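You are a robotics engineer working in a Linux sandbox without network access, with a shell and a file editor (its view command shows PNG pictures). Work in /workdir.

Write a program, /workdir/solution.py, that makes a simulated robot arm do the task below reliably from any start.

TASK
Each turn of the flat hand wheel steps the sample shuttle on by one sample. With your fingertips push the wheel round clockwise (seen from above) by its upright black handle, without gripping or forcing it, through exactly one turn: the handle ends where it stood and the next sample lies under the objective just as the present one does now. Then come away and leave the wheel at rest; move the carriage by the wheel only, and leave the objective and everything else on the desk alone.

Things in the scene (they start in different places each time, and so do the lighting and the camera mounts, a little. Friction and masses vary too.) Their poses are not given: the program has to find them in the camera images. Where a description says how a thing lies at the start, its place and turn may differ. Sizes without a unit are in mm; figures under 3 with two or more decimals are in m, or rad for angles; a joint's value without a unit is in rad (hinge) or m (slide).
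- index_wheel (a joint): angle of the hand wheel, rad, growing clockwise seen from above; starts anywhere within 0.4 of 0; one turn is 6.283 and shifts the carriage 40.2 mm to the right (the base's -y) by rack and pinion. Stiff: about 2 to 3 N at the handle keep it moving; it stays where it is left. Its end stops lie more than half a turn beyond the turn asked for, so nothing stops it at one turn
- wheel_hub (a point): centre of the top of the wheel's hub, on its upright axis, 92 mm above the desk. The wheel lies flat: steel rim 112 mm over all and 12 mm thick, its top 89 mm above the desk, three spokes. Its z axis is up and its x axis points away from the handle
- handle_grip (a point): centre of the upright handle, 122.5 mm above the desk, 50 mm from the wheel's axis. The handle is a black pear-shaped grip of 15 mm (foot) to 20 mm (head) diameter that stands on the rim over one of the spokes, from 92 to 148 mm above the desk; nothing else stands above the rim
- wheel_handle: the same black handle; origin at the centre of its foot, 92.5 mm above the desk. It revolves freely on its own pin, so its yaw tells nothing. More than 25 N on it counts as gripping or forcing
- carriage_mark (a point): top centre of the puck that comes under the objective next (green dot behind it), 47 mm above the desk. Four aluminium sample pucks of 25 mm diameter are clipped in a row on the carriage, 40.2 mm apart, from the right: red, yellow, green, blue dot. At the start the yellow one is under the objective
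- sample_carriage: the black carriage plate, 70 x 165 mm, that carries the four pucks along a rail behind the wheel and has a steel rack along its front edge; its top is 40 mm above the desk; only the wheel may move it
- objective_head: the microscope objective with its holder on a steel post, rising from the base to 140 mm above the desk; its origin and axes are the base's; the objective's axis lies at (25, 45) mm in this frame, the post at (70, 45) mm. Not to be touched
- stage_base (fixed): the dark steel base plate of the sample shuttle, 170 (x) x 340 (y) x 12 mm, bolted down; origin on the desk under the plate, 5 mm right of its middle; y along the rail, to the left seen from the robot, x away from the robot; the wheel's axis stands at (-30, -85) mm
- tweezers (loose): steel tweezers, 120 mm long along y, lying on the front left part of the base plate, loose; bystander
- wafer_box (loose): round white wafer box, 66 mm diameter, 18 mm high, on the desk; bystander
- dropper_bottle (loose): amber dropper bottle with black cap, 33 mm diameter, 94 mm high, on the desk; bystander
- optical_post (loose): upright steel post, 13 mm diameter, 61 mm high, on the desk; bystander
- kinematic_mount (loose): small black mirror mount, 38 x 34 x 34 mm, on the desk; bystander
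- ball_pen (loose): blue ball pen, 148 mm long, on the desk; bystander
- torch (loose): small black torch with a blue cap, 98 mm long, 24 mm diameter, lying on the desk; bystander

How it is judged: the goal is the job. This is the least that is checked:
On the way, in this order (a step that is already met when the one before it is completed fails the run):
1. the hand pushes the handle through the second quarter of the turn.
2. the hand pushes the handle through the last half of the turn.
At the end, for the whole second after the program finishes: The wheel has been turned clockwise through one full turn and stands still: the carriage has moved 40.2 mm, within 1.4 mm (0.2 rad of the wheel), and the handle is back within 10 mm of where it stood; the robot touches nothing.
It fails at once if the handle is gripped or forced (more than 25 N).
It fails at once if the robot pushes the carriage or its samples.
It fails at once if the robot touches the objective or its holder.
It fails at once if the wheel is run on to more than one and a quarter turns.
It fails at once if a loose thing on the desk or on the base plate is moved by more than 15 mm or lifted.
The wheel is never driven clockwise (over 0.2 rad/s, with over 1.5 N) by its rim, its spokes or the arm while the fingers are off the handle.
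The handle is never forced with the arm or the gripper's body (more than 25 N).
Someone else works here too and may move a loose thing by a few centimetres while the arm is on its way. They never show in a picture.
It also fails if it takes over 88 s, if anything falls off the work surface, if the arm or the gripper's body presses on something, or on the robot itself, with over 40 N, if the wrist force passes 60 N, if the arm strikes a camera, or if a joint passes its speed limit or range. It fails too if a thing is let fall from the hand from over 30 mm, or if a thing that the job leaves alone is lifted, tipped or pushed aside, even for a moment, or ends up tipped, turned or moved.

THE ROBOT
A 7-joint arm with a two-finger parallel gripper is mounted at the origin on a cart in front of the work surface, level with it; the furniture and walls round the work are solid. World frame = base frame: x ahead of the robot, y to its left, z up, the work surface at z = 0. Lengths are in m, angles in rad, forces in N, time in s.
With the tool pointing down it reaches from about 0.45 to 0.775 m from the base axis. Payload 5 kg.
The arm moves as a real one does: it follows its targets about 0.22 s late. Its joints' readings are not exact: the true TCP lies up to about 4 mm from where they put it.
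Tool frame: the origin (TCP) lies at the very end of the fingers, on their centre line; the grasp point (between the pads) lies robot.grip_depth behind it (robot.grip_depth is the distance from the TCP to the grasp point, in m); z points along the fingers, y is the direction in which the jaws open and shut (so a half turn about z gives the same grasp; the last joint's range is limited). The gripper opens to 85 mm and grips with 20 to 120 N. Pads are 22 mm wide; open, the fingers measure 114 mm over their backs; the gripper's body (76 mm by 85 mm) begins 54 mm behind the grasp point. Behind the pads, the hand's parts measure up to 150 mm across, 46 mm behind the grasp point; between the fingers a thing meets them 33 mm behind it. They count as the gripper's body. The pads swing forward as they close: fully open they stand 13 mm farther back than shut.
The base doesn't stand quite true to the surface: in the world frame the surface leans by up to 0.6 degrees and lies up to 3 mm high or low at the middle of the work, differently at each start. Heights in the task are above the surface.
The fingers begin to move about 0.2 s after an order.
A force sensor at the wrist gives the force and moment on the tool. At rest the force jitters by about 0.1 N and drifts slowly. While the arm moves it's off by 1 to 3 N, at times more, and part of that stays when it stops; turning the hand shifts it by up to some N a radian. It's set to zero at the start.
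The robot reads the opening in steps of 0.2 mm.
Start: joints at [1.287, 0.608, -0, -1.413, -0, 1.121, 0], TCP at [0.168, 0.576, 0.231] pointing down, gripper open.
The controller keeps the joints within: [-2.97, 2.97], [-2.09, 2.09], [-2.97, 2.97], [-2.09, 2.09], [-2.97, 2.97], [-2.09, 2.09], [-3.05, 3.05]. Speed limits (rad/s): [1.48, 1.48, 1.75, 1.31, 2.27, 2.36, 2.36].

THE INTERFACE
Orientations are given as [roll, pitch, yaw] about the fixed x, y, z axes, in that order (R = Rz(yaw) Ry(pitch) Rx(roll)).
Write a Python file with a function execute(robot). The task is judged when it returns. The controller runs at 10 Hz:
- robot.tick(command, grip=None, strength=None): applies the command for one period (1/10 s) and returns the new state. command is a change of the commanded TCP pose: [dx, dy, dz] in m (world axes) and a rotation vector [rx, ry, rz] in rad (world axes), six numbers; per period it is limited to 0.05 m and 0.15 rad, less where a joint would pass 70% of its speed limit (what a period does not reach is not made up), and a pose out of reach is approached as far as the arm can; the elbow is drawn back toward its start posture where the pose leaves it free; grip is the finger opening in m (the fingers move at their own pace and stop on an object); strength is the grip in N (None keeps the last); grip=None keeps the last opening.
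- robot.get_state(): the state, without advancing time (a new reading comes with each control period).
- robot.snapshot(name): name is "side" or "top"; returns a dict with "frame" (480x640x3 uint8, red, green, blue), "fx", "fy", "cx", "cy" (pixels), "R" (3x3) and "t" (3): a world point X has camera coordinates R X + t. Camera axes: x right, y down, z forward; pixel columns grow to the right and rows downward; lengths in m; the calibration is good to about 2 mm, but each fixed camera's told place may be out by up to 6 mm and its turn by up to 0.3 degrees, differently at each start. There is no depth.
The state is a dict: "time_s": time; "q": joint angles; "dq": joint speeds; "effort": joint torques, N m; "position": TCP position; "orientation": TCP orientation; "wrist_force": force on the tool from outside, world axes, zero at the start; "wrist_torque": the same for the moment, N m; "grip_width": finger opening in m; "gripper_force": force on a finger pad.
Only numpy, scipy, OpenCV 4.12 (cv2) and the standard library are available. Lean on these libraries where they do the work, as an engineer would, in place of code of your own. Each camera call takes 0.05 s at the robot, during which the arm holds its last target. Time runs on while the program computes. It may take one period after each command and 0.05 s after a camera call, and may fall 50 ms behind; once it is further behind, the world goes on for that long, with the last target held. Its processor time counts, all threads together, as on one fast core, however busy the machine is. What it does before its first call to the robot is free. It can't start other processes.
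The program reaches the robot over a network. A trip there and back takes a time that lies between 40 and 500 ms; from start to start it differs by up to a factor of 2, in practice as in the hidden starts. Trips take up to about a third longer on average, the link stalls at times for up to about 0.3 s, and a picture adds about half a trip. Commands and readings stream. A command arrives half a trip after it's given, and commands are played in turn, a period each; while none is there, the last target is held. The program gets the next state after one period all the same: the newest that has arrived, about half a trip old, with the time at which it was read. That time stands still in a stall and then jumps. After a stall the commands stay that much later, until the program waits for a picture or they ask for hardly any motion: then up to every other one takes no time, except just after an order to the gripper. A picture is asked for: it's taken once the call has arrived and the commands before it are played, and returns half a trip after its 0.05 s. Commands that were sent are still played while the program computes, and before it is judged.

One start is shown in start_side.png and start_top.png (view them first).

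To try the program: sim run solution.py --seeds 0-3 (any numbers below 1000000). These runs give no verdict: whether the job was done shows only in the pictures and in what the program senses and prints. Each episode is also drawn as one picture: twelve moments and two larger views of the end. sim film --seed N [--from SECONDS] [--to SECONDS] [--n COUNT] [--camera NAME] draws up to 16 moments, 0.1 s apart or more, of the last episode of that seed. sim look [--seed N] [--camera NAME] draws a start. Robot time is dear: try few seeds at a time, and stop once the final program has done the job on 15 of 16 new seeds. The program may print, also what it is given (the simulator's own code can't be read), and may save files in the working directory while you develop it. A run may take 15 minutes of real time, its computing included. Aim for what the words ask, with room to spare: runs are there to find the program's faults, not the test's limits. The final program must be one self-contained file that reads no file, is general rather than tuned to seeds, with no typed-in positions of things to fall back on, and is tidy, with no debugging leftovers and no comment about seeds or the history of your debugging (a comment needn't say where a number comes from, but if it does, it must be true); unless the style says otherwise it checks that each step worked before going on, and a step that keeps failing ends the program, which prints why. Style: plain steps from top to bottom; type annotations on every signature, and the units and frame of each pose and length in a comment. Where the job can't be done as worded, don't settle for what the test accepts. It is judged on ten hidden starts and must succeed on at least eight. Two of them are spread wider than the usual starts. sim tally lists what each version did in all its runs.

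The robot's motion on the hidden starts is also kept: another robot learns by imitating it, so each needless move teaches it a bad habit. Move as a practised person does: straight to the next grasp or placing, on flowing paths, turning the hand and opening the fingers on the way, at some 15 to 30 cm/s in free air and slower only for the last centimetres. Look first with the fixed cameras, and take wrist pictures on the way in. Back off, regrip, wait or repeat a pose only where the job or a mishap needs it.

View /workdir/start_side.png

View /workdir/start_top.png

```bash
cd /workdir; ls -la; sim --help; sim run --help; sim look --help; sim film --help; nproc; python3 -c "import matplotlib"
```

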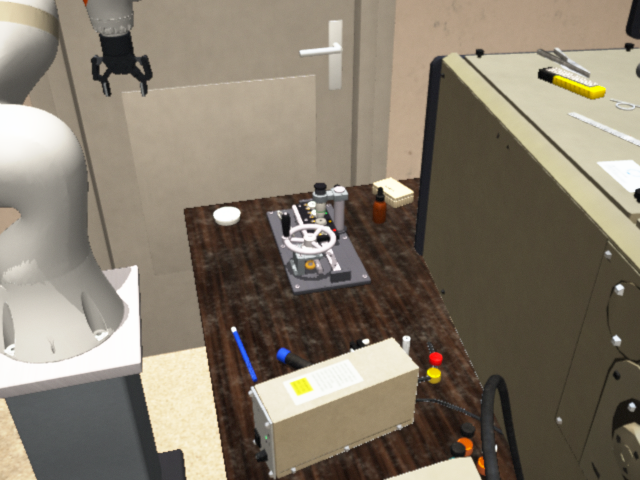

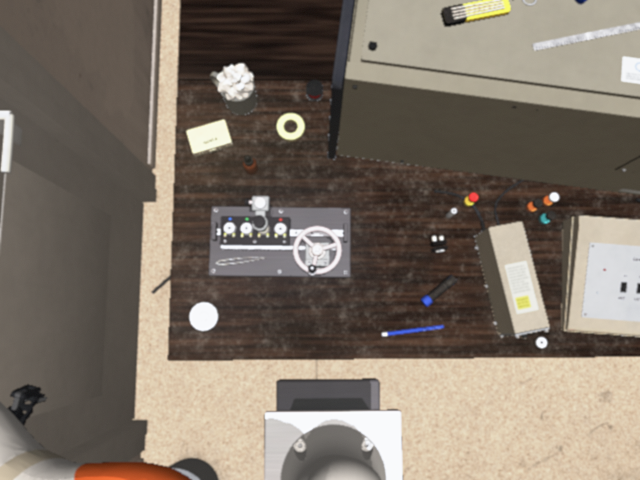

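```text
total 796
drwxr-xr-x  3 agent agent   4096 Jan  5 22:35 .
drwxr-xr-x 23 root  root    4096 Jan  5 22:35 ..
drwxr-xr-x  2 agent agent   4096 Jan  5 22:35 pics
-rw-r--r--  1 agent agent 423769 Jan  1  1970 start_side.png
-rw-r--r--  1 agent agent 373684 Jan  1  1970 start_top.png
usage: sim [-h] {run,look,film,tally} ...

positional arguments:
  {run,look,film,tally}

options:
  -h, --help            show this help message and exit
usage: sim run [-h] [--seeds SEEDS] [--film] program

positional arguments:
  program

options:
  -h, --help     show this help message and exit
  --seeds SEEDS
  --film
usage: sim look [-h] [--seed SEED] [--camera CAMERA]

options:
  -h, --help       show this help message and exit
  --seed SEED
  --camera CAMERA
usage: sim film [-h] [--seed SEED] [--from START] [--to STOP] [--n N]
                [--camera CAMERA]

options:
  -h, --help       show this help message and exit
  --seed SEED
  --from START
  --to STOP
  --n N
  --camera CAMERA
4
Traceback (most recent call last):
  File "<string>", line 1, in <module>
    import matplotlib
ModuleNotFoundError: No module named 'matplotlib'
```

```bash
cd /workdir; mkdir -p data; cat > grab.py <<'E'
import numpy as np, pickle, time, os
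def execute(robot):
    d={n:robot.snapshot(n) for n in ("top","side")}
    d['state']=robot.get_state()
    print(robot.grip_depth, d['state'], [a for a in dir(robot) if a[0]!='_'])
    for n in ("top","side"):
        s=d[n]; R=np.array(s['R']); print(n,s['fx'],s['fy'],s['cx'],s['cy'],-R.T@np.array(s['t']),R)
    f='data/g_%d.pkl'%int(np.asarray(d['top']['frame']).sum()); print(f)
    pickle.dump(d,open(f,'wb'))
E
time sim run grab.py --seeds 0-7; ls data pics; sim look --seed 8; ls pics
```

```text
seed 0: ran (1.98 s)
  peaks (forces smoothed over 0.04 s; joint_speed as a share of its limit): {'wrist_N': 0.03, 'joint_speed': 0.0}
  printed:
    0.0187 {'time_s': 0.5917, 'q': array([ 1.28699318e+00,  6.07800292e-01,  1.06150407e-05, -1.41320154e+00,
            1.67286165e-06,  1.12060370e+00, -3.83002116e-06]), 'dq': array([-5.56668172e-04, -2.89310654e-04,  3.80814451e-04,  5.75431446e-05,
            4.11028405e-04, -6.09820286e-04, -2.13423100e-04]), 'effort': array([-1.21869520e-01, -5.84507992e+01, -4.78748072e-01,  2.38981330e+01,
           -6.88477549e-01, -9.94312615e-03,  8.68766546e-03]), 'position': array([0.16799501, 0.57598658, 0.23132037]), 'orientation': array([-3.14158509e+00,  1.28734936e-05,  1.28700500e+00]), 'wrist_force': array([-0.13113809,  0.1554842 , -0.08837001]), 'wrist_torque': array([0.003177  , 0.00393447, 0.00758962]), 'gripper_force': 0.0, 'grip_width': 0.08548499999999999} ['MotionError', 'get_state', 'grip_depth', 'snapshot', 'tick']
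    top 582.3698755377019 582.3698755377019 327.6776458238805 239.42926034829318 [0.35525642 0.03620023 1.39840734] [[ 0.00261488 -0.99999093 -0.00336155]
     [-0.98728405 -0.00204732 -0.15895286]
     [ 0.15894453  0.00373445 -0.98728045]]
    side 627.4652763825777 627.4652763825777 321.1836856773454 238.19764652414347 [ 0.22931796 -1.04770255  0.7959788 ] [[ 0.95413748 -0.29854112 -0.02224546]
     [-0.176531   -0.5010639  -0.84721413]
     [ 0.24178186  0.81228577 -0.53078561]]
    data/g_119890598.pkl
seed 1: ran (2.12 s)
  peaks (forces smoothed over 0.04 s; joint_speed as a share of its limit): {'wrist_N': 0.05, 'joint_speed': 0.0}
  printed:
    0.0187 {'time_s': 0.7083, 'q': array([ 1.28699774e+00,  6.07801628e-01,  5.69331633e-06, -1.41319997e+00,
           -4.58757227e-07,  1.12060066e+00, -4.55251405e-06]), 'dq': array([ 5.00622941e-04,  2.37527194e-06,  1.46106365e-04, -7.47019756e-05,
            1.93793773e-04, -6.06728006e-04,  4.40404238e-04]), 'effort': array([-4.39523919e-01, -5.81247787e+01, -6.22497831e-01,  2.39949286e+01,
           -6.85014211e-01, -3.90618008e-02,  1.81864637e-02]), 'position': array([0.16799602, 0.57598783, 0.23132013]), 'orientation': array([-3.14158982e+00,  9.60652121e-06,  1.28700717e+00]), 'wrist_force': array([-0.03292987,  0.03823998, -0.14683978]), 'wrist_torque': array([ 0.0106907 , -0.00317039, -0.00654457]), 'gripper_force': 0.0, 'grip_width': 0.08548499999999999} ['MotionError', 'get_state', 'grip_depth', 'snapshot', 'tick']
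    top 582.3698755377019 582.3698755377019 327.6776458238805 239.42926034829318 [0.36631531 0.03405506 1.39260062] [[-0.01910972 -0.99980584  0.00480636]
     [-0.99177095  0.01834704 -0.1267035 ]
     [ 0.12659072 -0.00718808 -0.99192899]]
    side 627.4652763825777 627.4652763825777 321.1836856773454 238.19764652414347 [ 0.25358927 -1.03781228  0.82537597] [[ 0.95912826 -0.28245141 -0.01715163]
     [-0.17333046 -0.53851005 -0.82459898]
     [ 0.22367281  0.79386909 -0.56545764]]
    data/g_117637030.pkl
seed 2: ran (2.26 s)
  peaks (forces smoothed over 0.04 s; joint_speed as a share of its limit): {'wrist_N': 0.03, 'joint_speed': 0.0}
  printed:
    0.0187 {'time_s': 0.8083, 'q': array([ 1.28699447e+00,  6.07796592e-01,  4.73365307e-06, -1.41320294e+00,
           -3.50730582e-06,  1.12060169e+00,  1.25062791e-06]), 'dq': array([-0.00028409, -0.00041611,  0.00031496,  0.00079992,  0.00178572,
           -0.0001026 ,  0.00022744]), 'effort': array([-2.21476019e-02, -5.84927223e+01, -4.48715690e-01,  2.38856248e+01,
           -6.28659030e-01, -2.18531443e-02, -2.54627302e-02]), 'position': array([0.16799891, 0.57598587, 0.23132208]), 'orientation': array([3.14159220e+00, 8.56984476e-06, 1.28699863e+00]), 'wrist_force': array([0.03913661, 0.05316792, 0.21004313]), 'wrist_torque': array([ 0.0055225 , -0.00113045,  0.00154402]), 'gripper_force': 0.0, 'grip_width': 0.08548499999999999} ['MotionError', 'get_state', 'grip_depth', 'snapshot', 'tick']
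    top 582.3698755377019 582.3698755377019 327.6776458238805 239.42926034829318 [0.33856477 0.01591941 1.4189971 ] [[-0.02910924 -0.99947359 -0.01432471]
     [-0.98722267  0.03099262 -0.15630376]
     [ 0.15666544  0.0095918  -0.98760515]]
    side 627.4652763825777 627.4652763825777 321.1836856773454 238.19764652414347 [ 0.25041084 -1.04895803  0.80892391] [[ 0.9581992  -0.28569358 -0.01527982]
     [-0.1620463  -0.4979289  -0.85194355]
     [ 0.23578654  0.81880766 -0.52341066]]
    data/g_110686555.pkl
seed 3: ran (2.21 s)
  peaks (forces smoothed over 0.04 s; joint_speed as a share of its limit): {'wrist_N': 0.02, 'joint_speed': 0.0}
  printed:
    0.0187 {'time_s': 0.7667, 'q': array([ 1.28700110e+00,  6.07793714e-01, -1.99752143e-06, -1.41320501e+00,
            6.04765023e-07,  1.12059174e+00, -9.17878217e-07]), 'dq': array([-5.70101872e-05, -3.96762831e-05, -9.25348597e-04, -5.60328518e-04,
            4.41803734e-04, -7.83022898e-04, -5.72267866e-04]), 'effort': array([ 4.56195264e-01, -5.84517103e+01, -1.83933713e-01,  2.39044097e+01,
           -6.32685088e-01, -8.06997981e-03, -2.63273862e-03]), 'position': array([0.16799836, 0.5759885 , 0.23132306]), 'orientation': array([ 3.14159206e+00, -2.18966105e-06,  1.28700011e+00]), 'wrist_force': array([ 0.06258754, -0.10732475, -0.04178212]), 'wrist_torque': array([-0.0117382 ,  0.00985436, -0.00267652]), 'gripper_force': 0.0, 'grip_width': 0.08548499999999999} ['MotionError', 'get_state', 'grip_depth', 'snapshot', 'tick']
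    top 582.3698755377019 582.3698755377019 327.6776458238805 239.42926034829318 [0.34228831 0.02127481 1.41052385] [[-0.01233303 -0.99989609 -0.00746328]
     [-0.98832587  0.01332315 -0.15177111]
     [ 0.15185478  0.00550435 -0.98838749]]
    side 627.4652763825777 627.4652763825777 321.1836856773454 238.19764652414347 [ 0.22075999 -1.04810366  0.80547802] [[ 0.96003494 -0.27780417  0.03402572]
     [-0.12228579 -0.52570341 -0.84183259]
     [ 0.25175204  0.80402784 -0.53866514]]
    data/g_118835929.pkl
seed 4: ran (2.0 s)
  peaks (forces smoothed over 0.04 s; joint_speed as a share of its limit): {'wrist_N': 0.02, 'joint_speed': 0.0}
  printed:
    0.0187 {'time_s': 0.6, 'q': array([ 1.28699648e+00,  6.07801027e-01, -8.31881840e-06, -1.41319674e+00,
            7.16260669e-06,  1.12060058e+00, -5.31790561e-06]), 'dq': array([ 0.00018145,  0.00024148,  0.00044887, -0.00043099,  0.00101713,
           -0.00010152,  0.00011264]), 'effort': array([-3.31676393e-01, -5.81319153e+01, -5.78039881e-01,  2.40160035e+01,
           -6.66718734e-01, -3.78033188e-02, -1.61343876e-03]), 'position': array([0.16800284, 0.57598754, 0.23132165]), 'orientation': array([-3.14159096e+00,  5.68891780e-06,  1.28699186e+00]), 'wrist_force': array([ 0.00729823, -0.06669231, -0.09001107]), 'wrist_torque': array([-0.00199024,  0.0072041 , -0.00165904]), 'gripper_force': 0.0, 'grip_width': 0.08548499999999999} ['MotionError', 'get_state', 'grip_depth', 'snapshot', 'tick']
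    top 582.3698755377019 582.3698755377019 327.6776458238805 239.42926034829318 [0.36514224 0.0339508  1.39183837] [[-0.03259266 -0.99945194  0.00579094]
     [-0.98735936  0.03129805 -0.15537674]
     [ 0.15511034 -0.01078188 -0.98783831]]
    side 627.4652763825777 627.4652763825777 321.1836856773454 238.19764652414347 [ 0.24064193 -1.03553446  0.82968393] [[ 0.9583905  -0.28517666  0.01272455]
     [-0.14606493 -0.52820184 -0.83646151]
     [ 0.24526043  0.79979815 -0.54787794]]
    data/g_115488764.pkl
seed 5: ran (2.32 s)
  peaks (forces smoothed over 0.04 s; joint_speed as a share of its limit): {'wrist_N': 0.03, 'joint_speed': 0.0}
  printed:
    0.0187 {'time_s': 0.875, 'q': array([ 1.28700766e+00,  6.07798564e-01, -8.51315571e-07, -1.41319261e+00,
            5.72661290e-06,  1.12059530e+00,  4.00357591e-07]), 'dq': array([ 0.00058911, -0.00017307, -0.00044396, -0.00087572, -0.00074786,
           -0.00147019, -0.00018139]), 'effort': array([-1.98147916e-01, -5.85239433e+01, -5.07505250e-01,  2.38652071e+01,
           -6.46795610e-01, -1.63239141e-03, -3.00833931e-02]), 'position': array([0.1679938 , 0.57599419, 0.23132462]), 'orientation': array([-3.14158798e+00, -6.17936431e-06,  1.28700407e+00]), 'wrist_force': array([0.02935042, 0.05577721, 0.0479025 ]), 'wrist_torque': array([0.00067811, 0.0027315 , 0.00840967]), 'gripper_force': 0.0, 'grip_width': 0.08548499999999999} ['MotionError', 'get_state', 'grip_depth', 'snapshot', 'tick']
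    top 582.3698755377019 582.3698755377019 327.6776458238805 239.42926034829318 [0.3316642  0.01950517 1.41691314] [[-0.01968419 -0.99977712 -0.00763164]
     [-0.98588391  0.02067892 -0.16614842]
     [ 0.1662692   0.00425341 -0.98607123]]
    side 627.4652763825777 627.4652763825777 321.1836856773454 238.19764652414347 [ 0.25786625 -1.05535878  0.79820606] [[ 0.96425114 -0.26423084 -0.02004514]
     [-0.15557141 -0.50323786 -0.85002893]
     [ 0.21451639  0.82275982 -0.52635445]]
    data/g_115841621.pkl
seed 6: ran (1.99 s)
  peaks (forces smoothed over 0.04 s; joint_speed as a share of its limit): {'wrist_N': 0.04, 'joint_speed': 0.0}
  printed:
    0.0187 {'time_s': 0.5917, 'q': array([ 1.28700252e+00,  6.07801295e-01, -7.32179372e-06, -1.41320507e+00,
           -4.95323654e-06,  1.12060057e+00, -1.61221946e-06]), 'dq': array([ 0.00021405, -0.00105636, -0.00123697, -0.00028559, -0.00051671,
            0.00080391,  0.00051088]), 'effort': array([-4.07254028e-01, -5.82537261e+01, -6.16408140e-01,  2.40116189e+01,
           -6.67067572e-01, -4.43781920e-02, -1.14175234e-02]), 'position': array([0.16800084, 0.57598398, 0.23131849]), 'orientation': array([3.14158401e+00, 1.42865646e-05, 1.28700028e+00]), 'wrist_force': array([ 0.07284154, -0.05263266,  0.09566564]), 'wrist_torque': array([ 0.00410979, -0.00264359,  0.00407801]), 'gripper_force': 0.0, 'grip_width': 0.08548499999999999} ['MotionError', 'get_state', 'grip_depth', 'snapshot', 'tick']
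    top 582.3698755377019 582.3698755377019 327.6776458238805 239.42926034829318 [0.34930636 0.0104896  1.4225189 ] [[ 0.02366155 -0.99971508 -0.00314593]
     [-0.9892379  -0.02295885 -0.1445035 ]
     [ 0.1443901   0.00653125 -0.98949929]]
    side 627.4652763825777 627.4652763825777 321.1836856773454 238.19764652414347 [ 0.23791343 -1.04975148  0.82623941] [[ 0.96004782 -0.27983108 -0.00165931]
     [-0.15267921 -0.51882599 -0.84113533]
     [ 0.23451491  0.80778348 -0.54082215]]
    data/g_110001640.pkl
seed 7: ran (1.98 s)
  peaks (forces smoothed over 0.04 s; joint_speed as a share of its limit): {'wrist_N': 0.03, 'joint_speed': 0.0}
  printed:
    0.0187 {'time_s': 0.5917, 'q': array([ 1.28699351e+00,  6.07805413e-01,  1.43645232e-06, -1.41319985e+00,
           -2.14846797e-06,  1.12060533e+00,  6.42358314e-06]), 'dq': array([ 6.70270819e-04, -6.85213543e-04,  1.26844501e-04,  1.76354417e-04,
           -3.75160214e-04, -1.11102153e-03, -7.55185885e-05]), 'effort': array([ 1.22146966e-01, -5.85673683e+01, -3.84852709e-01,  2.38572922e+01,
           -6.83956822e-01, -7.51676710e-03, -3.33972926e-02]), 'position': array([0.16800069, 0.57598456, 0.2313179 ]), 'orientation': array([3.14159154e+00, 1.79350461e-05, 1.28698921e+00]), 'wrist_force': array([0.01844007, 0.03434155, 0.0440522 ]), 'wrist_torque': array([0.00531134, 0.00360005, 0.00274992]), 'gripper_force': 0.0, 'grip_width': 0.08548499999999999} ['MotionError', 'get_state', 'grip_depth', 'snapshot', 'tick']
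    top 582.3698755377019 582.3698755377019 327.6776458238805 239.42926034829318 [0.34960549 0.03094587 1.38840471] [[-0.01573206 -0.99973161  0.01700626]
     [-0.98903121  0.0130609  -0.1471281 ]
     [ 0.1468665  -0.01913435 -0.98897124]]
    side 627.4652763825777 627.4652763825777 321.1836856773454 238.19764652414347 [ 0.22728002 -1.06868104  0.78449282] [[ 0.96321353 -0.26794323  0.02064287]
     [-0.12084656 -0.50047065 -0.85727781]
     [ 0.24003294  0.82324696 -0.51444011]]
    data/g_107269164.pkl
8 run
data:
g_107269164.pkl
g_110001640.pkl
g_110686555.pkl
g_115488764.pkl
g_115841621.pkl
g_117637030.pkl
g_118835929.pkl
g_119890598.pkl

pics:
picture: /workdir/pics/look_1.png
look_1.png

real	0m18.539s
user	0m0.044s
sys	0m0.004s
```

```bash
cd /workdir; i=0; for n in 119890598 117637030 110686555 118835929 115488764 115841621 110001640 107269164; do mv data/g_$n.pkl data/s$i.pkl; i=$((i+1)); done
cat > view.py <<'E'
import pickle,cv2,numpy as np
D=[pickle.load(open(f'data/s{i}.pkl','rb')) for i in range(8)]
def proj(s,X):
    c=np.array(s['R'])@X+s['t']; return np.array([s['fx']*c[0]/c[2]+s['cx'],s['fy']*c[1]/c[2]+s['cy']])
for n in('top','side'):
    ims=[]
    for d in D:
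        u,v=proj(d[n],np.array([.58,.09,.05])).astype(int)
        im=d[n]['frame'][v-80:v+80,u-120:u+120,::-1]
        ims.append(cv2.resize(im,None,fx=3,fy=3,interpolation=cv2.INTER_CUBIC))
    cv2.imwrite(f'pics/{n}_all.png',np.vstack([np.hstack(ims[i:i+2]) for i in range(0,8,2)]))
E
python3 view.py; ls pics
```

View /workdir/pics/top_all.png

View /workdir/pics/side_all.png

View /workdir/pics/look_1.png

```text
look_1.png
side_all.png
top_all.png
```

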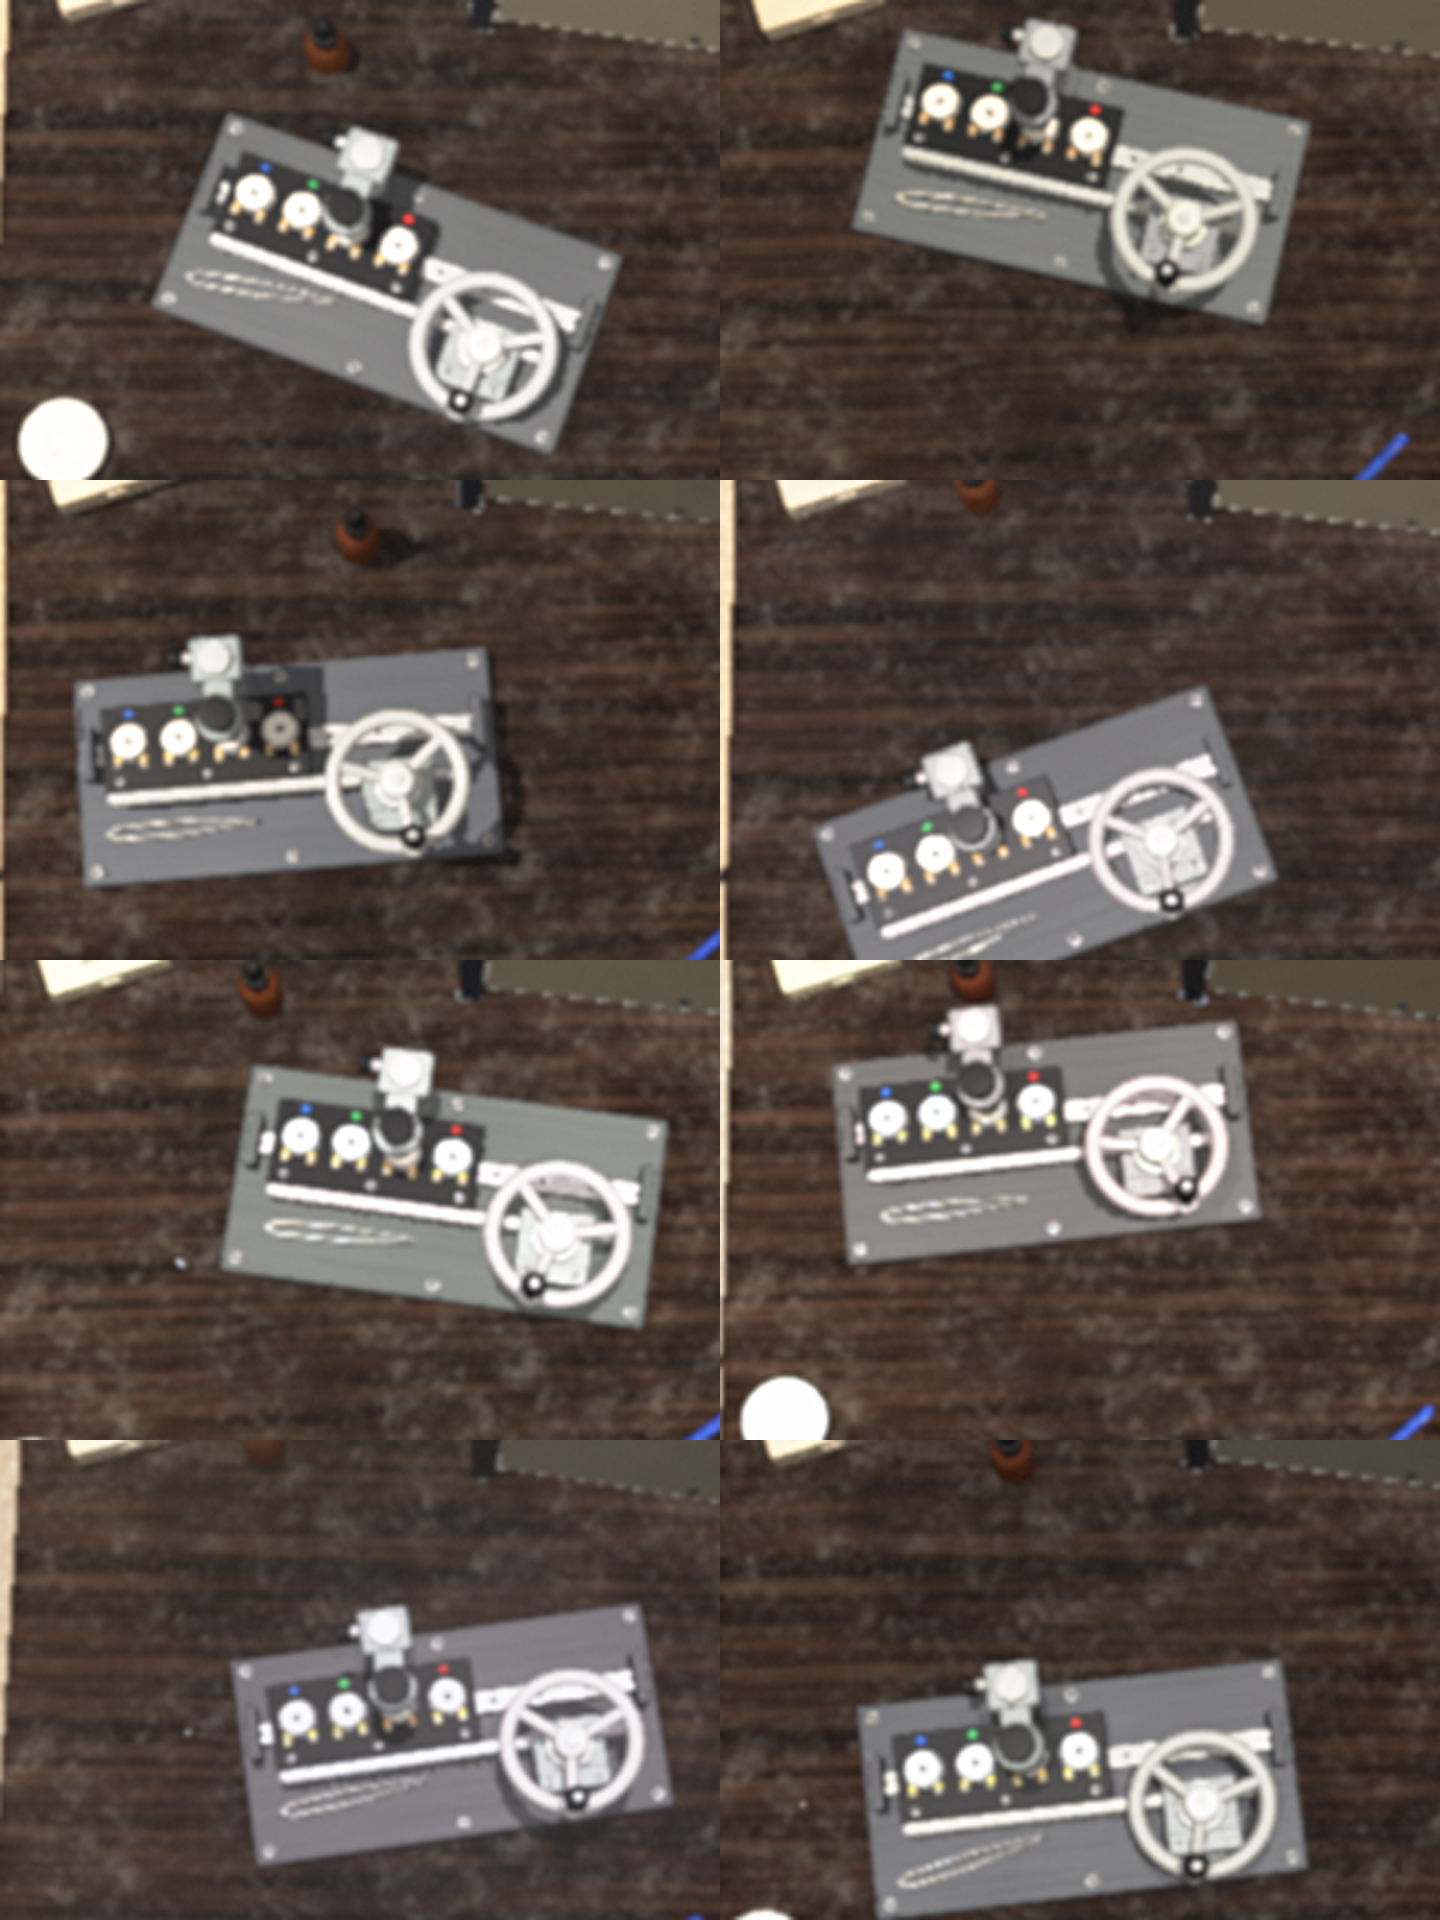

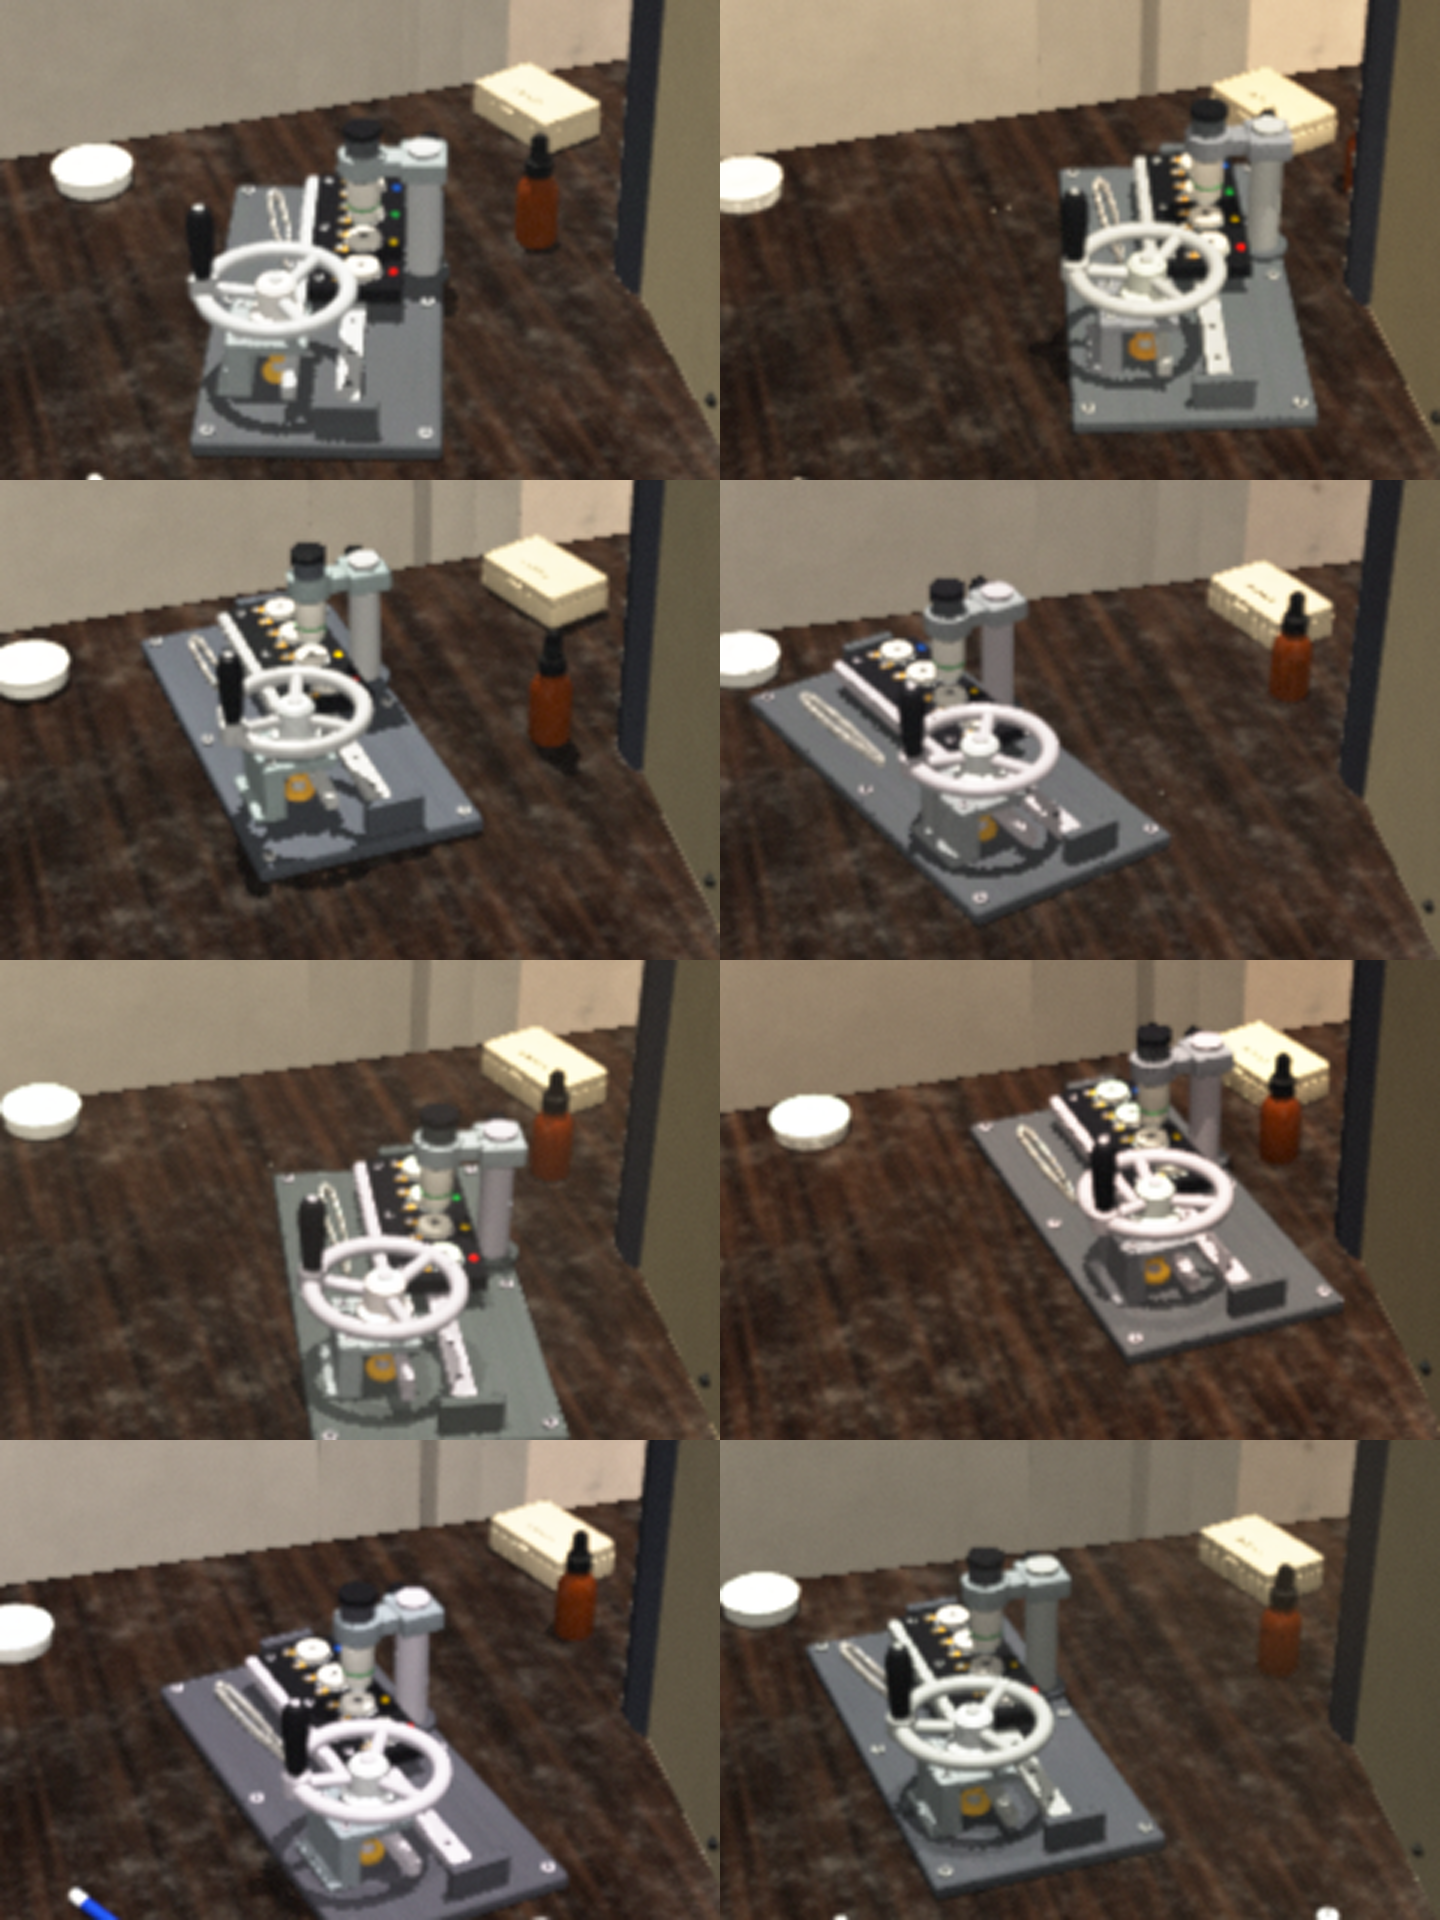

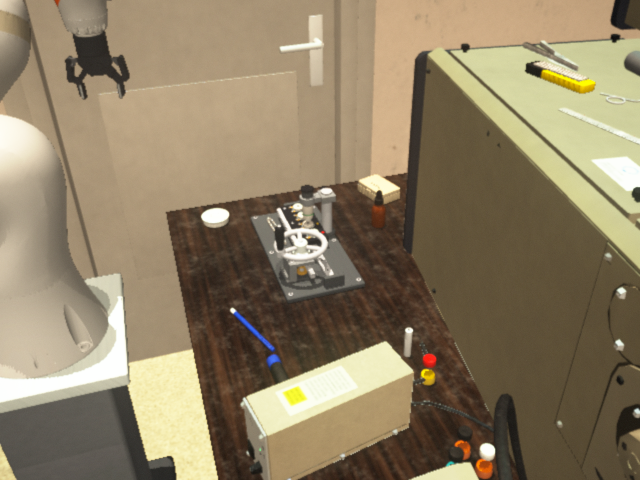

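```bash
cd /workdir; cat > vis.py <<'E'
from typing import Any
import cv2
import numpy as np
from scipy import ndimage, optimize

Array = np.ndarray
Shot = dict[str, Any]
TURN = 2*np.pi
CRANK = 0.050
RIM_Z = 0.083

def project(shot, points):
    cam = points @ np.asarray(shot["R"]).T + shot["t"]
    return cam[..., :2] / cam[..., 2:] * [shot["fx"], shot["fy"]] + [shot["cx"], shot["cy"]]

def brightness(shot, xy, z):
    height = np.broadcast_to(z, xy.shape[:-1])[..., None]
    px = project(shot, np.concatenate([xy, height], axis=-1))
    grey = cv2.cvtColor(shot["frame"], cv2.COLOR_RGB2GRAY)
    return ndimage.map_coordinates(grey, [px[..., 1], px[..., 0]], output=np.float32, order=1) / 255

def radial(angle):
    return np.stack([np.cos(angle), np.sin(angle)], axis=-1)

def rim_contrast(shot, centres):
    """rim brighter than both sides"""
    rays = radial(np.linspace(0, TURN, 48, endpoint=False))
    eye = -np.asarray(shot["R"]).T @ shot["t"]
    slant = (centres.reshape(-1,2).mean(axis=0) - eye[:2]) / (eye[2] - RIM_Z)
    clear = 0.0095*np.hypot(1, rays @ slant)[:, None]
    inner, rim, outer = (brightness(shot, centres[..., None, :] + (CRANK + k*clear)*rays, RIM_Z) for k in (-1,0,1))
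    return rim - (inner+outer)/2

def grid(centre, half, step):
    a = np.arange(-half, half+step/2, step)
    return centre + np.stack(np.meshgrid(a, a, indexing="ij"), axis=-1)

def search_wheel(top):
    step=0.003
    desk = grid(np.array([0.6,0.0]), 0.36, step)
    r = np.linalg.norm(grid(np.zeros(2), 0.066, step), axis=-1)
    template = ((abs(r-CRANK) < 0.006) | (r<0.012)).astype(np.float32)
    match = cv2.matchTemplate(brightness(top, desk, RIM_Z), template, cv2.TM_CCOEFF_NORMED)
    i, j = np.unravel_index(match.argmax(), match.shape)
    m=match.copy(); m[max(i-8,0):i+9,max(j-8,0):j+9]=0
    return desk[i+len(r)//2, j+len(r)//2], match.max(), m.max()

def fit_rim(shot, guess):
    c = grid(guess, 0.036, 0.003).reshape(-1,2)
    best = c[np.quantile(rim_contrast(shot, c),0.3,axis=-1).argmax()]
    res = optimize.minimize(lambda p: -rim_contrast(shot,p).mean(), best, method="Nelder-Mead",
        options=dict(initial_simplex=best+[[0,0],[.002,0],[0,.002]], xatol=1e-4, fatol=1e-3))
    return res.x, -res.fun

def handle_curves(shot, centre):
    angles = np.linspace(0, TURN, 360, endpoint=False)
    spots = centre + CRANK*radial(angles)
    ring = 0.005*radial(np.linspace(0,TURN,8,endpoint=False))
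    dark = np.mean([brightness(shot, spots[:,None]+ring, z).mean(axis=1) for z in (.105,.115,.125,.135)],axis=0)
    spoke = brightness(shot, centre + radial(angles)[:,None]*np.linspace(.018,.040,12)[:,None], RIM_Z).mean(axis=1)
    return angles, dark, spoke
E
cat > t1.py <<'E'
from vis import *
import pickle,time
np.set_printoptions(precision=4,suppress=True)
rows=[]
for i in range(8):
    d=pickle.load(open(f'data/s{i}.pkl','rb')); t=time.time()
    g,a,b=search_wheel(d['top']); ct,st=fit_rim(d['top'],g); cs,ss=fit_rim(d['side'],ct)
    o=[];ims=[]
    for s,c in((d['top'],ct),(d['side'],cs)):
        an,dk,sp=handle_curves(s,c); sp3=ndimage.gaussian_filter1d(sp.reshape(3,120).mean(0),4,mode='wrap')
        o+=[ndimage.gaussian_filter1d(dk,3,mode='wrap').argmin(),round(float(dk.min()),2),sp3.argmax()+120]
        im=brightness(s,grid(c,.09,.0005)[::-1,::-1],RIM_Z); im=cv2.cvtColor((im*255).astype(np.uint8),cv2.COLOR_GRAY2BGR)
        cv2.circle(im,(180,180),100,(0,0,255));
        for k in range(3):
            q=np.radians(o[0]+120*k); cv2.line(im,(180,180),(int(180-100*np.sin(q)),int(180-100*np.cos(q))),(0,200,0))
        ims.append(im)
    rows.append(np.hstack(ims))
    print(i,ct,(cs-ct)*1000,'%.2f %.2f | %.2f %.2f'%(a,b,st,ss),*o,round(time.time()-t,2))
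cv2.imwrite('pics/fit.png',np.vstack([np.hstack(rows[i:i+2]) for i in range(0,8,2)]))
d=pickle.load(open(f'data/s0.pkl','rb'))
cv2.imwrite('pics/s0.png',cv2.resize(np.hstack([d['top']['frame'],d['side']['frame']])[...,::-1],None,fx=1.5,fy=1.5))
E
python3 t1.py
```

View /workdir/pics/fit.png

View /workdir/pics/s0.png

```text
0 [ 0.4954 -0.002 ] [-6.1992  8.4638] 0.50 0.26 | 0.37 0.38 167 0.41 158 164 0.09 159 0.13
1 [0.5929 0.01  ] [  8.8469 -10.7599] 0.51 0.27 | 0.30 0.37 163 0.33 164 163 0.11 162 0.11
2 [0.5274 0.0649] [-2.813  12.4625] 0.56 0.26 | 0.38 0.30 197 0.37 193 198 0.09 191 0.1
3 [0.4836 0.0301] [-0.7651 -2.6063] 0.48 0.27 | 0.35 0.34 189 0.43 188 194 0.09 186 0.1
4 [ 0.5461 -0.058 ] [7.6281 4.9349] 0.47 0.28 | 0.35 0.38 154 0.42 153 164 0.14 151 0.1
5 [0.6183 0.0298] [ 1.0645 12.5531] 0.53 0.28 | 0.40 0.43 202 0.35 207 208 0.08 205 0.1
6 [ 0.532 -0.075] [ 8.8255 15.4784] 0.52 0.27 | 0.33 0.35 180 0.42 182 177 0.12 183 0.1
7 [0.4816 0.0007] [-4.0599 11.1418] 0.48 0.29 | 0.38 0.41 171 0.38 172 176 0.09 171 0.11
```

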